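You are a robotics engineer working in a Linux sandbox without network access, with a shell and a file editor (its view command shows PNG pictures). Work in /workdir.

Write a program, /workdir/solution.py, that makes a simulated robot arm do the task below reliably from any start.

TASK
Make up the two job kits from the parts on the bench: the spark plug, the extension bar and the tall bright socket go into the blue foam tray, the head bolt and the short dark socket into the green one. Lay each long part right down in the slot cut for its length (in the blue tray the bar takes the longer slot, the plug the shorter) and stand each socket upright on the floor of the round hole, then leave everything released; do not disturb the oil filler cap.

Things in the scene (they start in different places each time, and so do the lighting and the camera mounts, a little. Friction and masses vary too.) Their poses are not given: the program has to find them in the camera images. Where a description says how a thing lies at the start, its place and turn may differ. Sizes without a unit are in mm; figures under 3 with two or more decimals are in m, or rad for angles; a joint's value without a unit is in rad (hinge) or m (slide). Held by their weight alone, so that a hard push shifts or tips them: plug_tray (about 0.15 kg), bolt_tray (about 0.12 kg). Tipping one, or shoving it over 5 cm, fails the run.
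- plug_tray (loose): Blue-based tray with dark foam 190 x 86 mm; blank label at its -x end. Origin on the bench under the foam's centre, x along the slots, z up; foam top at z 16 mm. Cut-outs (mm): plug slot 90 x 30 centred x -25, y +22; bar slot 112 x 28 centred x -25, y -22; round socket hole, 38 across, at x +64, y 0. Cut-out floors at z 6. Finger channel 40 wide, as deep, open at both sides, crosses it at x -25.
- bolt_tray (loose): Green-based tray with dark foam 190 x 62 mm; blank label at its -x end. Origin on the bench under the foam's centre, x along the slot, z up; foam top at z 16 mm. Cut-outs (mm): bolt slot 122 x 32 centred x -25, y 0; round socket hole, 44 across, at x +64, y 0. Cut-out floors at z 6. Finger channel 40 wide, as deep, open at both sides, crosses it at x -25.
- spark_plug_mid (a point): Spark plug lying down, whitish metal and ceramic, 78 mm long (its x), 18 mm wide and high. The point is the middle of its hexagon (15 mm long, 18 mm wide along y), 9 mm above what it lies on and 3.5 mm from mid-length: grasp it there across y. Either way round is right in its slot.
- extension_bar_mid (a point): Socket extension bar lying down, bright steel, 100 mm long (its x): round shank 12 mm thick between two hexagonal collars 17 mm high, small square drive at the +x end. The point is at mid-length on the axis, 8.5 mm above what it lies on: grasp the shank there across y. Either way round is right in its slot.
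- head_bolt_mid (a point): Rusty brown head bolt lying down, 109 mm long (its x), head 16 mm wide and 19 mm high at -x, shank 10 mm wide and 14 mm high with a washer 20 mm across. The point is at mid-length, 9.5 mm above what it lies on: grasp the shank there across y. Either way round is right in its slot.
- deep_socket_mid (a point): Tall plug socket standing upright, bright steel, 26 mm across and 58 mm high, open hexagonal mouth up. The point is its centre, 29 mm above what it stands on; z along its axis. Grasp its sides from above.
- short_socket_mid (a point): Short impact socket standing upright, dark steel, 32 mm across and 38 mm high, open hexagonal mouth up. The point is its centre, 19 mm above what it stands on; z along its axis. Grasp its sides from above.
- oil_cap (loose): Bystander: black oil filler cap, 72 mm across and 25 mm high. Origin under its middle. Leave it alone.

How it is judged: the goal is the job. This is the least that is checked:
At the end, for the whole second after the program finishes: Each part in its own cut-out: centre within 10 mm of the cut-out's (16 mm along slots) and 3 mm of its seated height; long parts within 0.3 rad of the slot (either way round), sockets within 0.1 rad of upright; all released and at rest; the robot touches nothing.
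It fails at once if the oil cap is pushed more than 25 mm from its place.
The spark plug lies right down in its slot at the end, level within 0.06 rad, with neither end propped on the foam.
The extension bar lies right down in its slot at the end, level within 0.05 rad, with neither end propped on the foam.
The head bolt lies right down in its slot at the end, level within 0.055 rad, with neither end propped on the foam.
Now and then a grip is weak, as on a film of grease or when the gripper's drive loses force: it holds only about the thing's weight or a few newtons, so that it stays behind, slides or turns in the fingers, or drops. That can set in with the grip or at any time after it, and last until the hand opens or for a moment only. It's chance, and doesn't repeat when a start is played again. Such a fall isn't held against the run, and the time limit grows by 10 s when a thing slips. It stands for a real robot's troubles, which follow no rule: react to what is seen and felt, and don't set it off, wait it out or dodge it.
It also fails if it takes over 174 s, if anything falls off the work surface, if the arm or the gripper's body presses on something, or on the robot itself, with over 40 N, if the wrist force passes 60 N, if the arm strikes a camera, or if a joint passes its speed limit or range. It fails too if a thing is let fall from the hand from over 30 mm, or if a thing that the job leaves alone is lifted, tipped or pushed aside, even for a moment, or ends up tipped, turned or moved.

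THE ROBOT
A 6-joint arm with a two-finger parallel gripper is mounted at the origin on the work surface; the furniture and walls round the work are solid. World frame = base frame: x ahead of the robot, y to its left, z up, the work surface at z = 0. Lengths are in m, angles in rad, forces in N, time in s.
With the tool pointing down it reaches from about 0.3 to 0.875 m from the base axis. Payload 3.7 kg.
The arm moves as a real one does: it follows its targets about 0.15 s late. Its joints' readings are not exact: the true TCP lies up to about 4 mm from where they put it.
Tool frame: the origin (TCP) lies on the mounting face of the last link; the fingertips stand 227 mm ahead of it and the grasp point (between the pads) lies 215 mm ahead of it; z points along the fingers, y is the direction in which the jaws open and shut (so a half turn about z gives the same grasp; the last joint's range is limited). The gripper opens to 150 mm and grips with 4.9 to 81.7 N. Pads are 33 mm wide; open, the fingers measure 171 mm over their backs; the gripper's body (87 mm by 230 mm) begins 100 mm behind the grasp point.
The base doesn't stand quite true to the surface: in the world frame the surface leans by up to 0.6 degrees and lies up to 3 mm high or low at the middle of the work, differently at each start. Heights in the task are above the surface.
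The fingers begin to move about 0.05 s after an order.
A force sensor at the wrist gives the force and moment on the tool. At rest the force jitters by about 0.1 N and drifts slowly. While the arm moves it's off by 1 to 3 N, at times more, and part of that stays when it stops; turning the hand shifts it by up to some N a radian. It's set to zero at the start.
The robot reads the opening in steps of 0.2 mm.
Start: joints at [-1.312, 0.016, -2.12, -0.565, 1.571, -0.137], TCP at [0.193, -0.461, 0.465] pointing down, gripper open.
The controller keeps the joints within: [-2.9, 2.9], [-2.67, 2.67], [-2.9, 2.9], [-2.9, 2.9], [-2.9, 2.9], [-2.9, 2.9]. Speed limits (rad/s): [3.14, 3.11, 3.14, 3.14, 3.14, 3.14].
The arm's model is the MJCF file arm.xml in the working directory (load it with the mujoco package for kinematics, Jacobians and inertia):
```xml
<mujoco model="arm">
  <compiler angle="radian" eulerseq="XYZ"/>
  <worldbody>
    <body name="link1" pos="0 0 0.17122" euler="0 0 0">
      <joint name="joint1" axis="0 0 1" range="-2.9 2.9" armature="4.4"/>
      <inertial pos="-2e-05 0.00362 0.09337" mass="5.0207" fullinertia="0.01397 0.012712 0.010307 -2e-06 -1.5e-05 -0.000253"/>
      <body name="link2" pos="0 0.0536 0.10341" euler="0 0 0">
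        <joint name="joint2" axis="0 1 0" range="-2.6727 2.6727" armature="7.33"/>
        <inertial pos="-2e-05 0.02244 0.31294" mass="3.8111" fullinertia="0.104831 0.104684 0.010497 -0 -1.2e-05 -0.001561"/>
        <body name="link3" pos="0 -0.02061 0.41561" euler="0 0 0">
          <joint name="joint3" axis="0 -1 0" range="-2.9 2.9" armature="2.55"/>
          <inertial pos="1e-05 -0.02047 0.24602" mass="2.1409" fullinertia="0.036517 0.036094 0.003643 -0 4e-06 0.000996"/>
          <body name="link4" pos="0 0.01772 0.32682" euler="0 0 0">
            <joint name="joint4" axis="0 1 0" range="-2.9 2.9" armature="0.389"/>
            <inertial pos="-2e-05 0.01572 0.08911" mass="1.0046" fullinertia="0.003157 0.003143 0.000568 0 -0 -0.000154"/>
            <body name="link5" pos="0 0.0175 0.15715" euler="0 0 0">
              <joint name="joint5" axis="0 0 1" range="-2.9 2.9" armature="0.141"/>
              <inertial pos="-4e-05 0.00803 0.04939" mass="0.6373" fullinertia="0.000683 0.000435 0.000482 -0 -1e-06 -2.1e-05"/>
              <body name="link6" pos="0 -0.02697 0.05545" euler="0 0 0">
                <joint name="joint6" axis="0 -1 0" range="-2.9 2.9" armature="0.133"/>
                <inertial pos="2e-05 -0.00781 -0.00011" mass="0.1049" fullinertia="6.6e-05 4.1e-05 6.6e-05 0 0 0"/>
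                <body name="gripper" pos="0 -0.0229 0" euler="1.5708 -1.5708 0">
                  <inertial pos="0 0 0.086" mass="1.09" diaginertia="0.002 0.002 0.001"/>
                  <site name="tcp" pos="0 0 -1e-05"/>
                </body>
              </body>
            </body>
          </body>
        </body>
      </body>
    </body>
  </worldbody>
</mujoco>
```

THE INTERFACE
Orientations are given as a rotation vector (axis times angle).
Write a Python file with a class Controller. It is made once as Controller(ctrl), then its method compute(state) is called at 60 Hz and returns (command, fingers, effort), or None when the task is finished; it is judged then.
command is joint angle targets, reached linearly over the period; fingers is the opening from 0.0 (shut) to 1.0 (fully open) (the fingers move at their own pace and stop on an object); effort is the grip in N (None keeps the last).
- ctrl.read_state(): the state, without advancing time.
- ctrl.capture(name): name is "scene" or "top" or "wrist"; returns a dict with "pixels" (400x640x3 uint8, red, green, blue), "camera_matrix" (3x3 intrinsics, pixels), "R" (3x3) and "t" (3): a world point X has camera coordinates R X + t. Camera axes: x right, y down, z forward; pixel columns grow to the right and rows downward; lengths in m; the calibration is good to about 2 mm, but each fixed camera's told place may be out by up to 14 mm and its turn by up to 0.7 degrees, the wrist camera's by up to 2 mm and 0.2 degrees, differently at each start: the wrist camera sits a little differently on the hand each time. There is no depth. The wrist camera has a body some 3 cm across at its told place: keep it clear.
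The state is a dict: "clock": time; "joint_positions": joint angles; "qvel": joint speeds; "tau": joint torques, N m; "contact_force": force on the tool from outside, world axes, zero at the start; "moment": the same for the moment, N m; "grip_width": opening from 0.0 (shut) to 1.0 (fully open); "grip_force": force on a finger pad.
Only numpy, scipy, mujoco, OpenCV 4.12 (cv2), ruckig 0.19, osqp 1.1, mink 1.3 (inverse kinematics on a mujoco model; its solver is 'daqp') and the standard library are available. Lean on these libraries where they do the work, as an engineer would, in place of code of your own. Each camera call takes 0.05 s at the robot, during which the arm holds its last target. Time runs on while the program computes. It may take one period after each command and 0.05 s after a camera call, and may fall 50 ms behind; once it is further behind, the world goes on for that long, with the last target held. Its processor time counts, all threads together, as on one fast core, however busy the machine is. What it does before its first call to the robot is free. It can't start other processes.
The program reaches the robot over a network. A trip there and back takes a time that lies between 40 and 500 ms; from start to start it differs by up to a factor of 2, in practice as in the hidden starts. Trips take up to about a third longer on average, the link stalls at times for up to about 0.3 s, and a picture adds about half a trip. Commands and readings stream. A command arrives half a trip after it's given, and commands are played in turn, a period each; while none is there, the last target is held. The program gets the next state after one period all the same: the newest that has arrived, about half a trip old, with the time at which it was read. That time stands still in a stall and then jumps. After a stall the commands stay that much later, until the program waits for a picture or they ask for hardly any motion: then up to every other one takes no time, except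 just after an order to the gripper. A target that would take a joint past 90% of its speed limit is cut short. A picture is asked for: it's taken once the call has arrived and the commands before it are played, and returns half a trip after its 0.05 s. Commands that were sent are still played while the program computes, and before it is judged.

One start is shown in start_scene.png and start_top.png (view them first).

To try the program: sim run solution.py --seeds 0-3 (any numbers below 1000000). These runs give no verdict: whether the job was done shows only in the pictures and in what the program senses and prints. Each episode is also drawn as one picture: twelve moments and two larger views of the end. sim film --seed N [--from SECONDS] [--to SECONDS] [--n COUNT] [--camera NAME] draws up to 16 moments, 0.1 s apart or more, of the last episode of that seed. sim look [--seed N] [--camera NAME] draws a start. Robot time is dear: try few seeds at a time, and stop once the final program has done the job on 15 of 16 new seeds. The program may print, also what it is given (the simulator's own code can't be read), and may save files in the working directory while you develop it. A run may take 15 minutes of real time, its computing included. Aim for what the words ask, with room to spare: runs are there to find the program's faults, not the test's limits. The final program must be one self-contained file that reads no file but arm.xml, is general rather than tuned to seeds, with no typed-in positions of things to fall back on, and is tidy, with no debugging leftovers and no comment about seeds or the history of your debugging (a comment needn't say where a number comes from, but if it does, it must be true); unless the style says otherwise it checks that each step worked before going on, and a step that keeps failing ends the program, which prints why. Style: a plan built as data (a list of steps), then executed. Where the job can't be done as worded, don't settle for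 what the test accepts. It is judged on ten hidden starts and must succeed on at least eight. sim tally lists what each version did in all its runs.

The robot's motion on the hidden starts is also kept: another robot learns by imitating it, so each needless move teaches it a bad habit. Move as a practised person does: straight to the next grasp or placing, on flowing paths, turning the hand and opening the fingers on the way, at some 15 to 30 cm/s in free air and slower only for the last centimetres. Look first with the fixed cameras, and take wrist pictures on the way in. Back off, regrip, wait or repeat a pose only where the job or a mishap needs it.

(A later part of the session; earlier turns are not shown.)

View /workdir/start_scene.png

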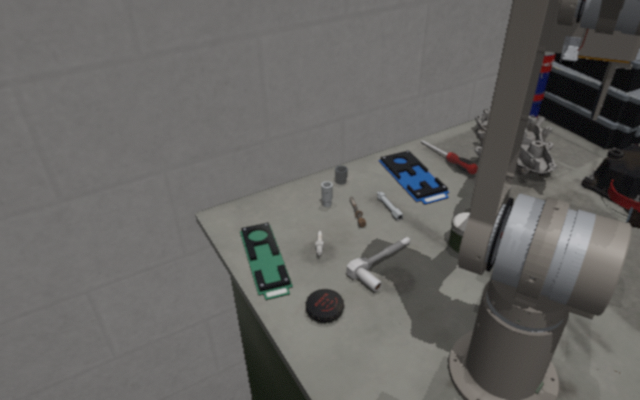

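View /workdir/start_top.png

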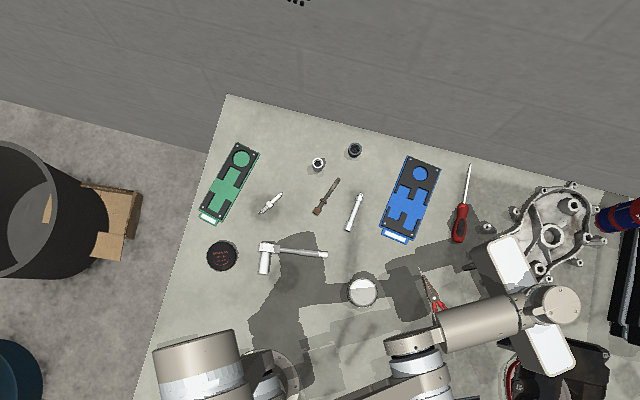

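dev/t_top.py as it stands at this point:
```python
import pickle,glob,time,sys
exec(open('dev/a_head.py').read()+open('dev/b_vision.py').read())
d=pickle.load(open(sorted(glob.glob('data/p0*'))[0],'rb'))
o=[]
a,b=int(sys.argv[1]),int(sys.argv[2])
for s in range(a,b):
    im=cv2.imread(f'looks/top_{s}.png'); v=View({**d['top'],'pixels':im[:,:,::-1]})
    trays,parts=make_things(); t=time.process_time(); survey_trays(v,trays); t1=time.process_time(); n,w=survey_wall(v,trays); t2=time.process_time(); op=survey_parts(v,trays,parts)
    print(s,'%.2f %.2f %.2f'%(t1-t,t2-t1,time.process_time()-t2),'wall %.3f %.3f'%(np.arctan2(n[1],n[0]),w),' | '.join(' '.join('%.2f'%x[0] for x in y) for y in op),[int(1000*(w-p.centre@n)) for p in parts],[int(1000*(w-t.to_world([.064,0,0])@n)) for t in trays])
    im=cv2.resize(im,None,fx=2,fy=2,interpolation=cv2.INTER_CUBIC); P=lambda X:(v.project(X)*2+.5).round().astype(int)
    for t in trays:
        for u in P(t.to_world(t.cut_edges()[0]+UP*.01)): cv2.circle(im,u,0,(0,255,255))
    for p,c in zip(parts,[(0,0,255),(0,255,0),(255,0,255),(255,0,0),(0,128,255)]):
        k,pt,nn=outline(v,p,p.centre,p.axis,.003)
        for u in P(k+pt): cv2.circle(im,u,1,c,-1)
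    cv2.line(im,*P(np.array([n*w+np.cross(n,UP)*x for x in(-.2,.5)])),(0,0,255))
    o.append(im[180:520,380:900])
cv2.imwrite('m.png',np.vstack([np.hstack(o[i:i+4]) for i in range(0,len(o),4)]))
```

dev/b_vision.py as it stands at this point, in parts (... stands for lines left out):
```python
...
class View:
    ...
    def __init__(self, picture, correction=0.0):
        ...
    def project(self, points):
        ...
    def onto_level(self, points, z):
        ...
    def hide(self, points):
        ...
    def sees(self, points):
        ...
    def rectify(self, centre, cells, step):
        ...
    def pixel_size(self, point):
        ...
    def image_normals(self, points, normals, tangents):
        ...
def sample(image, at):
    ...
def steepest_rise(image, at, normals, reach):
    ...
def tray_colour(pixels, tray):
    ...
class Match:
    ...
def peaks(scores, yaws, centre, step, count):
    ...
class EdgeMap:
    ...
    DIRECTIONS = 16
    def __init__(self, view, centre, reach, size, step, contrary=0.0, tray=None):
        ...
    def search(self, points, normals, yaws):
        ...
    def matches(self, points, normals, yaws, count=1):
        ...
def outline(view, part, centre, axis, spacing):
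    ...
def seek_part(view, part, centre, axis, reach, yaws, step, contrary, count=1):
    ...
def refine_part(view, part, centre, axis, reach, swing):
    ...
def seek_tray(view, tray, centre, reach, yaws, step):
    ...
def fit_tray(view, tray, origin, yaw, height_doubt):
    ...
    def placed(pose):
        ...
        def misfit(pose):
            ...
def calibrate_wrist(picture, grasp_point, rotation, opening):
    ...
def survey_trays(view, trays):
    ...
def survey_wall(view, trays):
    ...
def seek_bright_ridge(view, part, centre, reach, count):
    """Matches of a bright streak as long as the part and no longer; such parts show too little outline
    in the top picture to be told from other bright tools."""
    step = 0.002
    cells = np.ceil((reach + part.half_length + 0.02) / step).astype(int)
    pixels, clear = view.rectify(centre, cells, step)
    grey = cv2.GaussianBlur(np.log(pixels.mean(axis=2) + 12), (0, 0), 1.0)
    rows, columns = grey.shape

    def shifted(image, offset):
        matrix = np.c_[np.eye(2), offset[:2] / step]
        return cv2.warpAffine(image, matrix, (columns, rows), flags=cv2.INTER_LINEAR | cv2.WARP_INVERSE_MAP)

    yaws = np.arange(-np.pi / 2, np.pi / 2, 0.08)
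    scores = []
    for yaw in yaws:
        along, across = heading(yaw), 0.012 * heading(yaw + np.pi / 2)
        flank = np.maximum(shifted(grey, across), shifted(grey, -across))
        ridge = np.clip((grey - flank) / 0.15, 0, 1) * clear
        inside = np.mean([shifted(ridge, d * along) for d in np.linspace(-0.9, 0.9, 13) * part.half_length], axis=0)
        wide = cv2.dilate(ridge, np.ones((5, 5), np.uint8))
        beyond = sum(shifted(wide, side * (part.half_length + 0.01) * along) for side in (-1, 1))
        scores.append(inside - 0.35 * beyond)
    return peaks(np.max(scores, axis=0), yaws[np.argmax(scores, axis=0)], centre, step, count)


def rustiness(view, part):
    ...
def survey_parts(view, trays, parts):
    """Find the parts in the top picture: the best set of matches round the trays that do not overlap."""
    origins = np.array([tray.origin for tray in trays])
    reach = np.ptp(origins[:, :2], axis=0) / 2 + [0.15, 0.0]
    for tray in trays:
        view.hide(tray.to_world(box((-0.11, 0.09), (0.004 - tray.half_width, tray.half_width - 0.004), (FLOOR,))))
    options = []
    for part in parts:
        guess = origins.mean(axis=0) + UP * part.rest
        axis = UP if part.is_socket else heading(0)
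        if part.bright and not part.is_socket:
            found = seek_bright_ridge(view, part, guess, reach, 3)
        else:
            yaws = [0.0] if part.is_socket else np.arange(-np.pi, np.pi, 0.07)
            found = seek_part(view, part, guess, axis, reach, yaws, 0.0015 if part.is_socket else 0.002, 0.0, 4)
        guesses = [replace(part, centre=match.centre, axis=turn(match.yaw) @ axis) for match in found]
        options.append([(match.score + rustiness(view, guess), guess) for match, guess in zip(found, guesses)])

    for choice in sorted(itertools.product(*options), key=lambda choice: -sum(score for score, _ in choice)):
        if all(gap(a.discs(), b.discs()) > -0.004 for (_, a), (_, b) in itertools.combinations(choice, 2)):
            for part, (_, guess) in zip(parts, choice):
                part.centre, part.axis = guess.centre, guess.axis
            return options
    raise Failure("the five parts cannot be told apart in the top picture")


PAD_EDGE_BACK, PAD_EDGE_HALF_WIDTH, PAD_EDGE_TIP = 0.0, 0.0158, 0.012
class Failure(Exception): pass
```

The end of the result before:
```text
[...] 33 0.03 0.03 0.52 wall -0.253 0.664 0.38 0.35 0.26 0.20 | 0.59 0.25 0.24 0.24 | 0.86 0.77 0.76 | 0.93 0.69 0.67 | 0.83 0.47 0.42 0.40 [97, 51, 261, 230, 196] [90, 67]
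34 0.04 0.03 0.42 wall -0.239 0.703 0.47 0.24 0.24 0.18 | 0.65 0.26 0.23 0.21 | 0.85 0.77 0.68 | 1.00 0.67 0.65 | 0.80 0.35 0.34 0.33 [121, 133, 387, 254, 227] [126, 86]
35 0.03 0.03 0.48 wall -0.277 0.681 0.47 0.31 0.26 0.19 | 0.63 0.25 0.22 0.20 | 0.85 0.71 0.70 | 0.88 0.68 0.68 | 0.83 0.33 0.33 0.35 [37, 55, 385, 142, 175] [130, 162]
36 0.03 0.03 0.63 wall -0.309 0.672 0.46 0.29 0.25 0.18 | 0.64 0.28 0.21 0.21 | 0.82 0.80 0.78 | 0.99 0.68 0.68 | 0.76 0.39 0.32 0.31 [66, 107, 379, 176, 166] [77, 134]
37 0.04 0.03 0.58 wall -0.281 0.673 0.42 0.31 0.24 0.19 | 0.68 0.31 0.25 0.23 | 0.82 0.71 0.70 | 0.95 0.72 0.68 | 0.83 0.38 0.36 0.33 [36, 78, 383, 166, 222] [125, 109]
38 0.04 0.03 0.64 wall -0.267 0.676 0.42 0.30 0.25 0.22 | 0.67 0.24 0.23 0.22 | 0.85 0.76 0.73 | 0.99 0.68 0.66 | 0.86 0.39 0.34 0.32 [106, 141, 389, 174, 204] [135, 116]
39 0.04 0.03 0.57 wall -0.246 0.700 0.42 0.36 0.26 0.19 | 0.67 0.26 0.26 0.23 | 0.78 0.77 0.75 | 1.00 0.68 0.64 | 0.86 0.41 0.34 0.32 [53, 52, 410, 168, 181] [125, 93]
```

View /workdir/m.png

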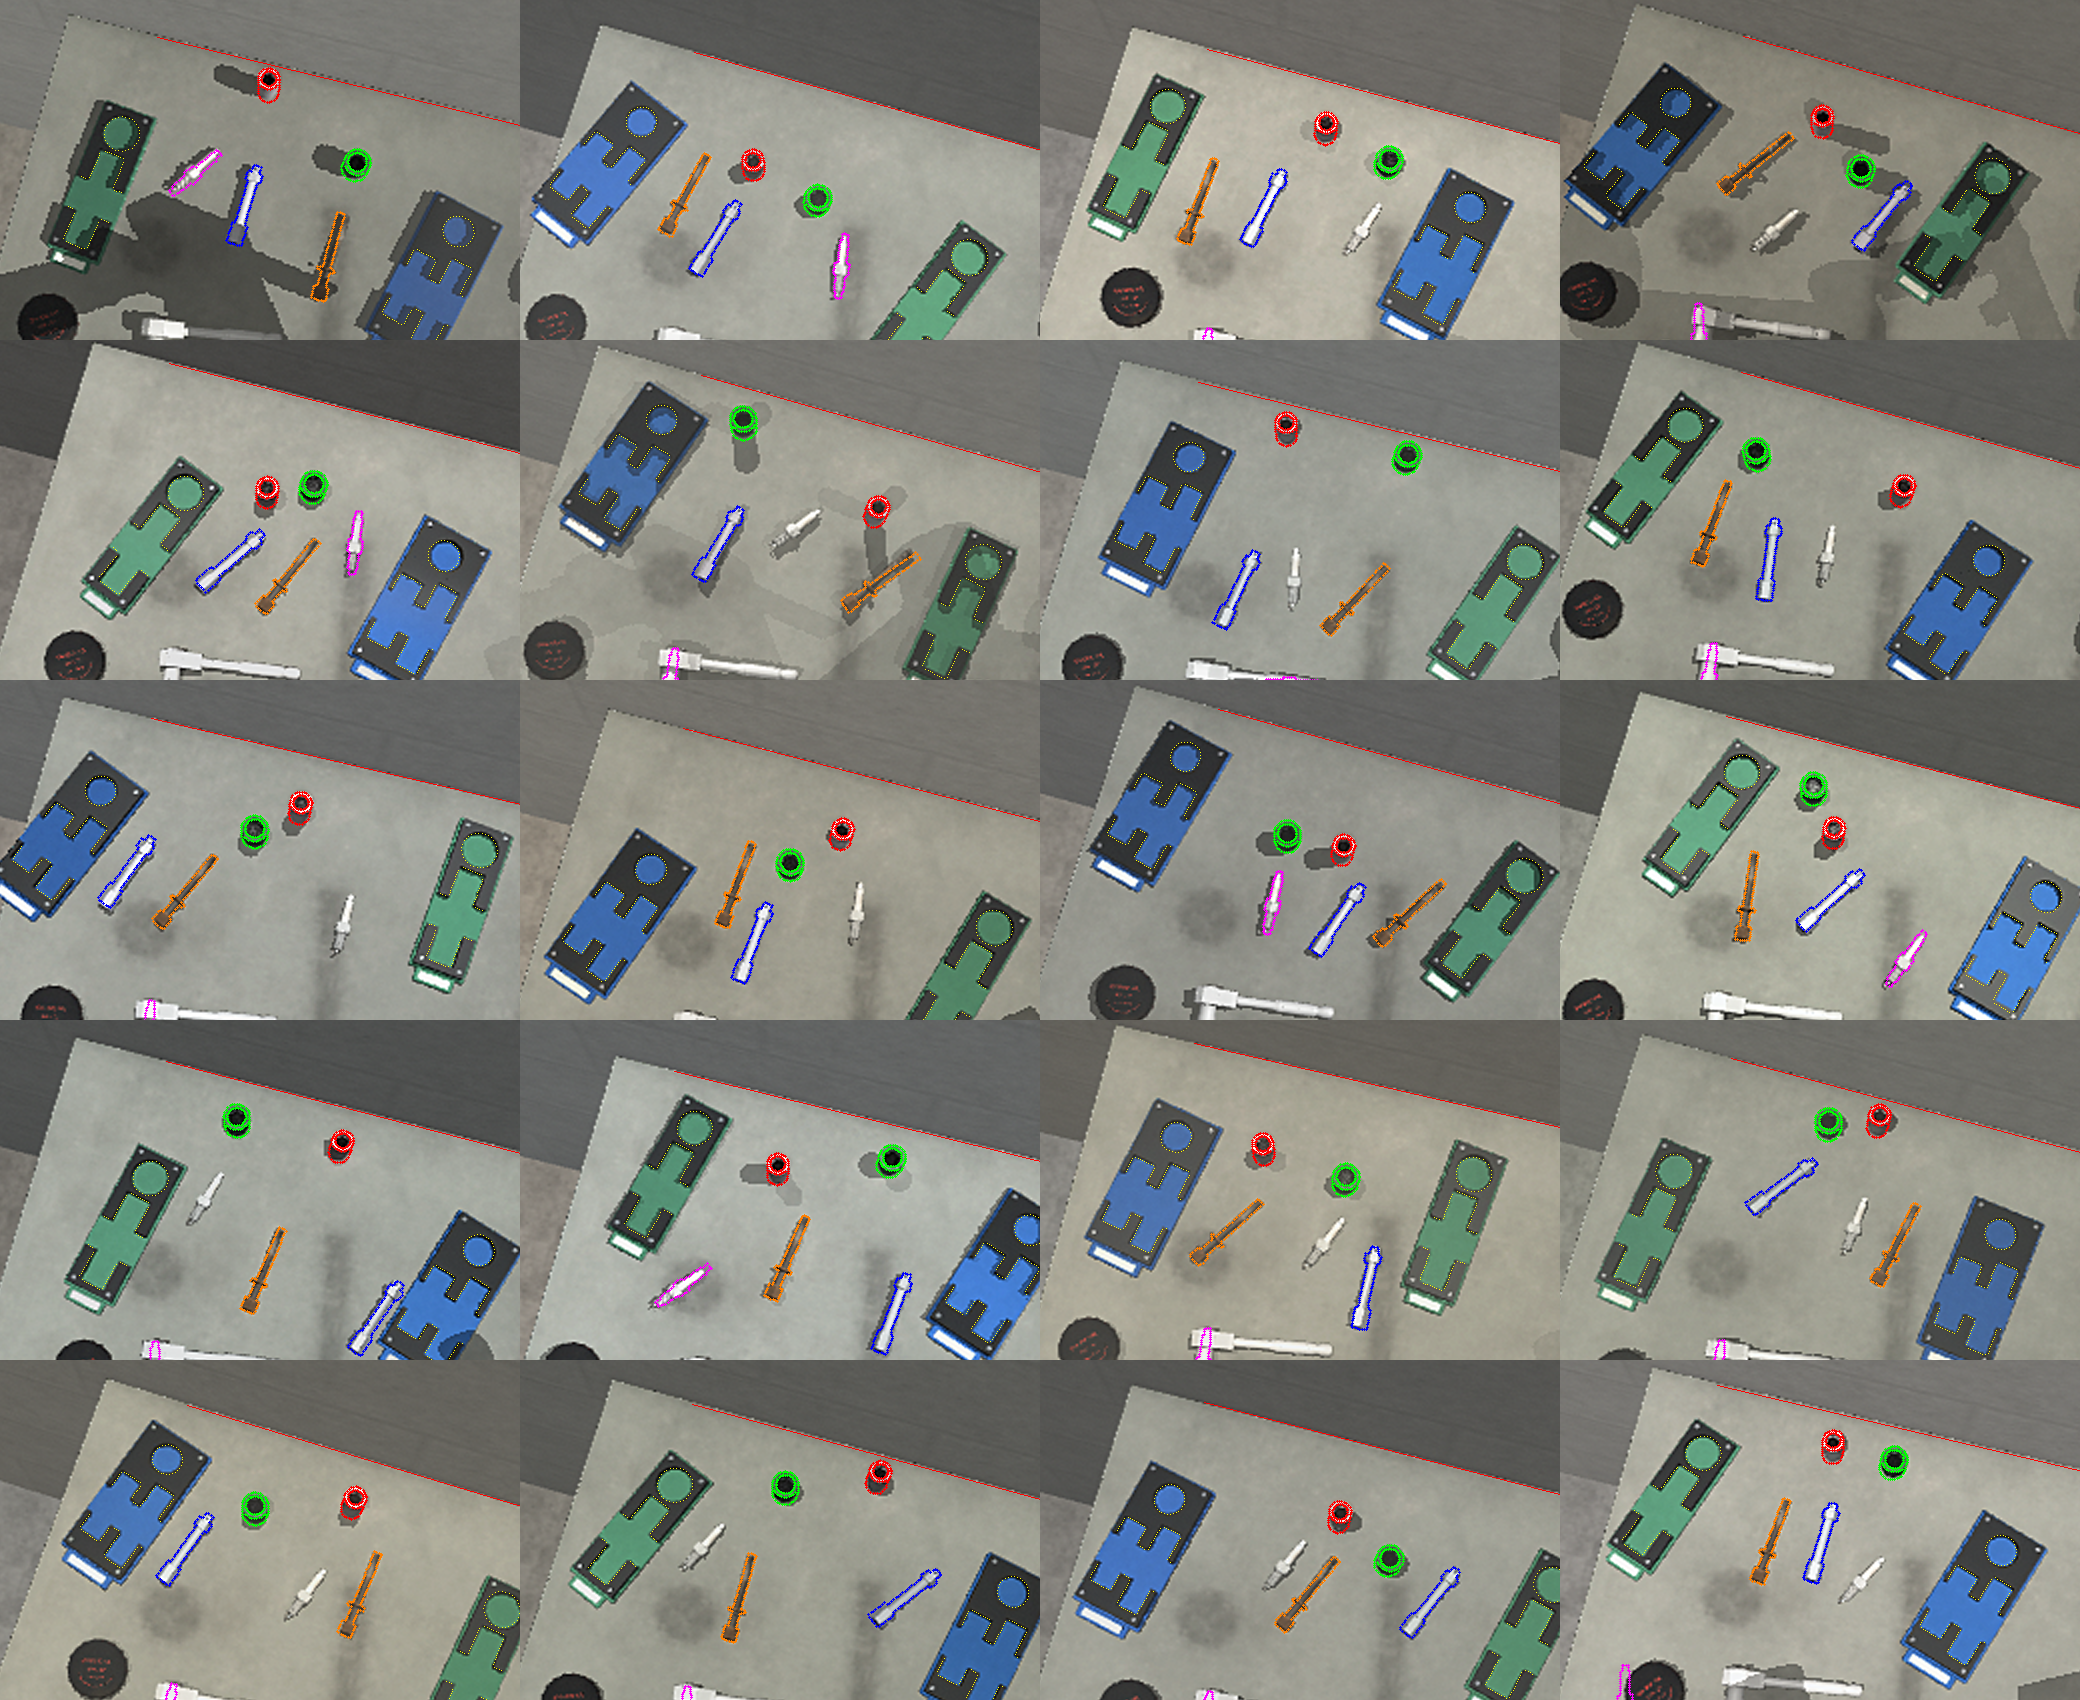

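```bash
cd /workdir; python - <<'E'
s=open('dev/b_vision.py').read()
s=s.replace("""    rows, columns = grey.shape
""","""    rows, columns = grey.shape
    bench = np.log(cv2.medianBlur(pixels.mean(axis=2).astype(np.uint8), 41) + 12.0)
    _, labels, stats, _ = cv2.connectedComponentsWithStats((grey > bench + 0.15).astype(np.uint8))
    too_big = np.hypot(stats[:, cv2.CC_STAT_WIDTH], stats[:, cv2.CC_STAT_HEIGHT]) * step > 0.15
    clear = clear * ~(too_big[labels] & (labels > 0))
""")
s=s.replace("np.linspace(-0.9, 0.9, 13)","np.linspace(-0.85, 0.85, 9)")
s=s.replace("found = seek_bright_ridge(view, part, guess, reach, 3)","found = seek_bright_ridge(view, part, guess, reach, 5)")
s=s.replace("""        options.append([(match.score + rustiness(view, guess), guess) for match, guess in zip(found, guesses)])
""","""        options.append([(match.score + rustiness(view, guess) - remoteness(guess), guess)
                        for match, guess in zip(found, guesses)])
""")
s=s.replace("""    options = []
    for part in parts:
        guess""","""    across = unit(np.cross(origins[1] - origins[0], UP))

    def remoteness(part):
        return 2 * max(abs((part.centre - origins[0]) @ across) - (0.2 if part.is_socket else 0.06), 0.0)

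    options = []
    for part in parts:
        guess""")
open('dev/b_vision.py','w').write(s)
s=open('dev/t_top.py').read()
s=s.replace("'%.2f'%x[0] for x in y","'%.2f'%x for x in sorted([x[0] for x in y])[:-4:-1]")
open('dev/t_top.py','w').write(s)
E
for s in $(seq 40 79); do f=$(sim look --seed $s --camera top | awk '{print $2}'); mv $f looks/top_$s.png; done
python dev/t_top.py 0 60 | cut -d' ' -f1,4,8-; python dev/t_top.py 60 80| cut -d' ' -f1,4,8-
```

View /workdir/m.png

```text
0 0.44 0.43 0.34 0.28 | 0.58 0.25 0.23 | 0.85 0.67 0.65 | 0.99 0.68 0.65 | 0.86 0.42 0.34 [105, 43, 196, 209, 167] [134, 156]
1 0.43 0.38 0.31 0.23 | 0.67 0.25 0.25 | 0.83 0.75 0.62 | 0.95 0.68 0.62 | 0.85 0.35 0.34 [74, 84, 187, 165, 180] [119, 140]
2 0.36 0.35 0.34 0.22 | 0.58 0.27 0.22 | 0.80 0.64 0.61 | 0.96 0.65 0.65 | 0.75 0.44 0.43 [119, 116, 174, 218, 208] [98, 90]
3 0.39 0.45 0.28 0.25 | 0.65 0.24 0.22 | 0.81 0.65 0.64 | 1.00 0.64 0.58 | 0.84 0.36 0.35 [85, 123, 180, 169, 222] [107, 142]
4 0.49 0.41 0.31 0.27 | 0.64 0.30 0.24 | 0.68 0.65 0.65 | 1.00 0.61 0.59 | 0.88 0.38 0.35 [59, 62, 219, 236, 178] [103, 165]
5 0.49 0.46 0.28 0.25 | 0.62 0.28 0.26 | 0.72 0.67 0.63 | 0.96 0.62 0.62 | 0.83 0.38 0.32 [132, 54, 291, 215, 143] [121, 107]
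6 0.44 0.50 0.23 0.23 | 0.65 0.28 0.23 | 0.76 0.60 0.56 | 0.93 0.63 0.51 | 0.83 0.42 0.33 [39, 88, 172, 257, 203] [100, 101]
7 0.50 0.44 0.26 0.25 | 0.65 0.28 0.23 | 0.84 0.49 0.44 | 0.95 0.67 0.63 | 0.85 0.43 0.33 [145, 58, 209, 170, 177] [97, 126]
8 0.50 0.45 0.29 0.25 | 0.66 0.23 0.23 | 0.76 0.66 0.56 | 0.96 0.63 0.61 | 0.82 0.07 0.06 [103, 66, 232, 253, 225] [123, 121]
9 0.54 0.44 0.25 0.19 | 0.60 0.24 0.24 | 0.76 0.64 0.64 | 1.00 0.61 0.53 | 0.79 0.36 0.14 [78, 130, 161, 217, 197] [123, 81]
10 0.40 0.43 0.33 0.25 | 0.59 0.29 0.24 | 0.83 0.70 0.65 | 0.96 0.67 0.58 | 0.80 0.36 0.30 [121, 104, 201, 223, 215] [93, 91]
11 0.44 0.39 0.39 0.25 | 0.61 0.25 0.23 | 0.90 0.64 0.63 | 0.95 0.74 0.41 | 0.75 0.34 0.30 [105, 85, 180, 187, 227] [160, 133]
12 0.43 0.44 0.23 0.21 | 0.63 0.23 0.22 | 0.69 0.65 0.60 | 0.98 0.37 0.31 | 0.84 0.36 0.33 [43, 91, 171, 179, 165] [90, 129]
13 0.58 0.49 0.28 0.25 | 0.67 0.31 0.23 | 0.94 0.65 0.63 | 0.97 0.77 0.70 | 0.83 0.38 0.28 [138, 64, 254, 234, 250] [141, 111]
14 0.50 0.42 0.36 0.30 | 0.59 0.25 0.22 | 0.95 0.78 0.65 | 1.00 0.81 0.43 | 0.85 0.34 0.33 [49, 61, 186, 192, 159] [125, 116]
15 0.43 0.43 0.24 0.22 | 0.67 0.24 0.21 | 0.74 0.72 0.65 | 0.96 0.62 0.57 | 0.81 0.33 0.23 [79, 135, 160, 168, 221] [115, 69]
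16 0.41 0.42 0.24 0.22 | 0.63 0.26 0.25 | 0.80 0.65 0.48 | 0.99 0.64 0.35 | 0.86 0.36 0.35 [54, 78, 204, 186, 151] [81, 142]
17 0.57 0.47 0.26 0.24 | 0.67 0.26 0.24 | 0.99 0.65 0.53 | 0.95 0.78 0.49 | 0.83 0.35 0.34 [139, 55, 230, 229, 202] [92, 180]
18 0.40 0.39 0.35 0.27 | 0.59 0.26 0.25 | 0.84 0.73 0.60 | 0.99 0.68 0.67 | 0.81 0.35 0.33 [115, 49, 181, 230, 203] [111, 130]
19 0.50 0.44 0.31 0.26 | 0.61 0.25 0.22 | 0.83 0.65 0.61 | 0.99 0.67 0.55 | 0.86 0.38 0.34 [91, 155, 191, 224, 198] [114, 91]
20 0.51 0.45 0.35 0.25 | 0.49 0.27 0.24 | 0.92 0.92 0.89 | 0.92 0.87 0.71 | 0.75 0.40 0.39 [35, 104, 158, 183, 220] [152, 134]
21 0.52 0.43 0.30 0.26 | 0.65 0.27 0.24 | 0.91 0.65 0.65 | 0.98 0.74 0.60 | 0.89 0.35 0.07 [126, 144, 209, 222, 179] [108, 157]
22 0.40 0.43 0.31 0.27 | 0.62 0.29 0.25 | 0.76 0.64 0.62 | 0.96 0.62 0.61 | 0.86 0.36 0.34 [67, 85, 164, 177, 191] [111, 87]
23 0.44 0.38 0.33 0.26 | 0.52 0.22 0.21 | 0.94 0.69 0.63 | 0.96 0.77 0.53 | 0.79 0.32 0.07 [85, 129, 224, 175, 153] [110, 85]
24 0.37 0.42 0.26 0.23 | 0.63 0.26 0.21 | 0.86 0.65 0.52 | 0.99 0.73 0.41 | 0.84 0.38 0.35 [138, 114, 162, 227, 226] [154, 160]
25 0.56 0.42 0.31 0.21 | 0.68 0.30 0.25 | 0.77 0.71 0.55 | 0.98 0.62 0.61 | 0.66 0.53 0.42 [114, 51, 180, 200, 191] [73, 133]
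26 0.51 0.47 0.34 0.26 | 0.67 0.28 0.22 | 0.76 0.62 0.59 | 0.93 0.65 0.37 | 0.85 0.34 0.32 [40, 36, 214, 244, 220] [99, 125]
27 0.50 0.42 0.33 0.25 | 0.64 0.27 0.24 | 0.75 0.74 0.66 | 0.98 0.62 0.44 | 0.83 0.36 0.34 [97, 101, 194, 218, 197] [146, 88]
28 0.55 0.43 0.26 0.23 | 0.64 0.25 0.24 | 0.86 0.85 0.68 | 0.98 0.70 0.53 | 0.83 0.44 0.33 [77, 117, 146, 199, 206] [109, 72]
29 0.50 0.45 0.36 0.29 | 0.66 0.24 0.23 | 0.88 0.72 0.66 | 1.00 0.73 0.62 | 0.82 0.36 0.36 [87, 139, 170, 241, 176] [187, 147]
30 0.53 0.42 0.28 0.28 | 0.61 0.24 0.23 | 0.87 0.62 0.59 | 0.94 0.76 0.59 | 0.75 0.35 0.27 [139, 139, 217, 215, 186] [74, 104]
31 0.52 0.44 0.25 0.20 | 0.51 0.25 0.25 | 0.86 0.65 0.52 | 0.99 0.67 0.65 | 0.73 0.33 0.06 [118, 68, 236, 193, 216] [123, 67]
32 0.45 0.42 0.34 0.26 | 0.60 0.30 0.25 | 0.73 0.73 0.71 | 0.92 0.60 0.58 | 0.80 0.36 0.35 [58, 57, 263, 246, 226] [134, 153]
33 0.49 0.38 0.35 0.26 | 0.59 0.25 0.24 | 0.75 0.59 0.58 | 0.90 0.55 0.52 | 0.83 0.40 0.40 [97, 51, 259, 233, 196] [90, 67]
34 0.37 0.47 0.24 0.24 | 0.65 0.26 0.23 | 0.69 0.65 0.60 | 0.93 0.58 0.58 | 0.80 0.35 0.32 [121, 133, 203, 256, 227] [126, 86]
35 0.43 0.47 0.31 0.26 | 0.63 0.25 0.22 | 0.71 0.69 0.64 | 0.90 0.60 0.59 | 0.83 0.35 0.33 [37, 55, 164, 142, 175] [130, 162]
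36 0.55 0.46 0.29 0.25 | 0.64 0.28 0.21 | 0.72 0.65 0.65 | 0.99 0.58 0.56 | 0.76 0.39 0.32 [66, 107, 177, 179, 166] [77, 134]
37 0.54 0.42 0.31 0.24 | 0.68 0.31 0.25 | 0.74 0.64 0.54 | 0.96 0.61 0.58 | 0.83 0.38 0.33 [36, 78, 173, 166, 222] [125, 109]
38 0.55 0.42 0.30 0.25 | 0.67 0.24 0.23 | 0.75 0.65 0.59 | 1.00 0.60 0.54 | 0.86 0.39 0.34 [106, 141, 170, 174, 204] [135, 116]
39 0.46 0.42 0.36 0.26 | 0.67 0.26 0.26 | 0.77 0.57 0.46 | 1.00 0.63 0.47 | 0.86 0.41 0.34 [53, 52, 195, 168, 181] [125, 93]
40 0.51 0.47 0.28 0.25 | 0.66 0.24 0.23 | 0.83 0.65 0.55 | 0.98 0.70 0.62 | 0.87 0.34 0.34 [36, 93, 222, 197, 161] [164, 83]
41 0.40 0.46 0.28 0.25 | 0.64 0.26 0.24 | 0.83 0.64 0.63 | 1.00 0.69 0.64 | 0.86 0.36 0.30 [74, 73, 205, 200, 199] [94, 68]
42 0.45 0.48 0.28 0.23 | 0.64 0.25 0.25 | 0.72 0.65 0.61 | 0.99 0.59 0.58 | 0.84 0.41 0.12 [92, 71, 176, 177, 213] [70, 120]
43 0.41 0.42 0.25 0.23 | 0.66 0.31 0.24 | 0.86 0.69 0.64 | 0.98 0.73 0.62 | 0.79 0.34 0.30 [71, 118, 161, 206, 228] [96, 95]
44 0.45 0.40 0.36 0.24 | 0.65 0.25 0.24 | 0.68 0.67 0.67 | 0.99 0.56 0.55 | 0.65 0.32 0.24 [59, 58, 173, 219, 255] [98, 149]
45 0.39 0.37 0.33 0.28 | 0.64 0.24 0.24 | 0.86 0.80 0.47 | 0.87 0.73 0.65 | 0.81 0.40 0.35 [77, 53, 225, 223, 183] [86, 88]
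46 0.36 0.46 0.28 0.25 | 0.63 0.28 0.24 | 0.70 0.64 0.56 | 0.88 0.61 0.53 | 0.85 0.34 0.28 [95, 71, 224, 258, 227] [87, 83]
47 0.50 0.44 0.30 0.25 | 0.66 0.28 0.24 | 0.93 0.81 0.76 | 0.98 0.75 0.74 | 0.86 0.36 0.36 [60, 54, 228, 174, 205] [112, 121]
48 0.45 0.46 0.31 0.27 | 0.61 0.26 0.25 | 0.77 0.68 0.68 | 0.97 0.63 0.48 | 0.83 0.42 0.24 [143, 51, 208, 251, 217] [106, 140]
49 0.48 0.47 0.31 0.22 | 0.67 0.30 0.22 | 0.93 0.78 0.44 | 0.99 0.74 0.47 | 0.81 0.35 0.31 [65, 102, 173, 206, 213] [69, 132]
50 0.41 0.42 0.35 0.25 | 0.53 0.26 0.26 | 0.93 0.72 0.65 | 0.99 0.78 0.71 | 0.79 0.38 0.35 [61, 79, 233, 214, 177] [133, 108]
51 0.43 0.42 0.33 0.21 | 0.66 0.31 0.25 | 0.72 0.52 0.50 | 0.99 0.63 0.44 | 0.79 0.43 0.33 [132, 84, 204, 222, 220] [85, 107]
52 0.43 0.40 0.34 0.26 | 0.55 0.25 0.23 | 0.95 0.66 0.65 | 1.00 0.73 0.67 | 0.78 0.42 0.17 [80, 125, 226, 215, 228] [117, 77]
53 0.48 0.48 0.29 0.29 | 0.63 0.26 0.25 | 0.85 0.68 0.59 | 0.92 0.68 0.66 | 0.73 0.39 0.07 [73, 147, 176, 249, 229] [90, 71]
54 0.42 0.49 0.23 0.23 | 0.65 0.23 0.23 | 0.72 0.62 0.57 | 0.95 0.59 0.57 | 0.83 0.36 0.30 [72, 52, 182, 241, 233] [72, 136]
55 0.49 0.46 0.24 0.23 | 0.53 0.26 0.22 | 0.73 0.65 0.48 | 0.97 0.58 0.57 | 0.82 0.35 0.34 [150, 71, 179, 211, 186] [130, 89]
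56 0.39 0.40 0.38 0.23 | 0.59 0.26 0.25 | 0.83 0.65 0.45 | 0.97 0.69 0.50 | 0.83 0.27 0.26 [70, 52, 202, 190, 185] [135, 101]
57 0.50 0.41 0.33 0.29 | 0.66 0.28 0.24 | 0.92 0.62 0.54 | 0.97 0.76 0.62 | 0.82 0.33 0.28 [62, 50, 206, 216, 196] [83, 93]
58 0.48 0.47 0.29 0.24 | 0.58 0.25 0.24 | 0.98 0.63 0.60 | 0.95 0.79 0.26 | 0.86 0.34 0.32 [81, 157, 192, 211, 175] [121, 70]
59 0.44 0.42 0.37 0.25 | 0.66 0.30 0.24 | 0.80 0.68 0.64 | 0.99 0.61 0.61 | 0.80 0.32 0.31 [112, 57, 193, 212, 231] [117, 137]
60 0.63 0.43 0.35 0.22 | 0.66 0.27 0.24 | 0.79 0.77 0.74 | 0.99 0.75 0.63 | 0.60 0.42 0.42 [95, 55, 185, 245, 257] [134, 78]
61 0.57 0.44 0.25 0.23 | 0.62 0.26 0.26 | 0.74 0.65 0.62 | 0.98 0.61 0.51 | 0.89 0.35 0.34 [119, 72, 179, 182, 159] [126, 91]
62 0.47 0.41 0.36 0.23 | 0.68 0.29 0.22 | 0.77 0.56 0.54 | 0.97 0.53 0.49 | 0.84 0.42 0.30 [78, 85, 164, 172, 227] [113, 114]
63 0.55 0.45 0.28 0.26 | 0.70 0.26 0.26 | 0.94 0.81 0.65 | 0.95 0.77 0.68 | 0.84 0.39 0.10 [138, 57, 158, 162, 212] [125, 116]
64 0.43 0.44 0.25 0.23 | 0.62 0.28 0.25 | 0.69 0.65 0.59 | 1.00 0.56 0.52 | 0.83 0.36 0.16 [61, 47, 232, 209, 229] [69, 158]
65 0.46 0.37 0.35 0.26 | 0.55 0.27 0.25 | 0.86 0.69 0.64 | 0.97 0.75 0.53 | 0.79 0.42 0.36 [62, 97, 212, 168, 208] [119, 106]
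66 0.49 0.46 0.36 0.24 | 0.63 0.29 0.23 | 0.83 0.69 0.65 | 1.00 0.58 0.45 | 0.84 0.37 0.35 [90, 95, 231, 247, 200] [167, 125]
67 0.49 0.39 0.32 0.23 | 0.53 0.25 0.24 | 0.92 0.65 0.65 | 1.00 0.76 0.65 | 0.80 0.47 0.42 [110, 156, 222, 243, 206] [129, 145]
68 0.55 0.44 0.31 0.24 | 0.67 0.30 0.25 | 0.86 0.73 0.68 | 0.98 0.71 0.44 | 0.76 0.29 0.23 [46, 137, 196, 220, 175] [115, 131]
69 0.54 0.45 0.29 0.27 | 0.62 0.28 0.22 | 0.92 0.67 0.63 | 0.99 0.74 0.72 | 0.86 0.35 0.32 [137, 87, 242, 181, 225] [91, 148]
70 0.47 0.40 0.34 0.28 | 0.60 0.24 0.22 | 0.80 0.68 0.65 | 0.98 0.64 0.61 | 0.79 0.39 0.35 [59, 72, 205, 197, 169] [138, 166]
71 0.52 0.46 0.26 0.23 | 0.62 0.23 0.22 | 0.81 0.63 0.62 | 0.95 0.63 0.52 | 0.77 0.35 0.32 [76, 112, 241, 196, 216] [76, 160]
72 0.55 0.41 0.30 0.26 | 0.58 0.26 0.24 | 0.97 0.80 0.62 | 0.94 0.78 0.68 | 0.85 0.35 0.32 [127, 93, 248, 230, 201] [133, 87]
73 0.48 0.45 0.31 0.24 | 0.62 0.26 0.25 | 0.90 0.74 0.69 | 0.95 0.76 0.34 | 0.83 0.35 0.33 [141, 107, 238, 262, 199] [111, 124]
74 0.38 0.38 0.34 0.24 | 0.55 0.23 0.23 | 0.90 0.68 0.67 | 0.98 0.76 0.63 | 0.79 0.32 0.31 [79, 67, 214, 246, 175] [128, 109]
75 0.42 0.46 0.20 0.20 | 0.51 0.28 0.25 | 0.74 0.65 0.63 | 0.98 0.54 0.51 | 0.75 0.37 0.17 [30, 122, 91, 205, 214] [91, 66]
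76 0.50 0.36 0.34 0.25 | 0.63 0.26 0.22 | 0.92 0.84 0.66 | 0.94 0.76 0.72 | 0.85 0.41 0.41 [135, 89, 245, 197, 195] [109, 135]
77 0.49 0.36 0.35 0.24 | 0.51 0.25 0.24 | 0.95 0.61 0.57 | 0.97 0.78 0.70 | 0.76 0.43 0.39 [61, 139, 217, 174, 222] [167, 103]
78 0.41 0.41 0.32 0.24 | 0.61 0.28 0.23 | 0.65 0.65 0.63 | 0.98 0.60 0.55 | 0.84 0.31 0.15 [63, 108, 172, 229, 230] [72, 182]
79 0.41 0.43 0.31 0.23 | 0.63 0.27 0.22 | 0.88 0.70 0.65 | 0.98 0.69 0.55 | 0.78 0.34 0.28 [138, 91, 172, 153, 230] [79, 144]
```

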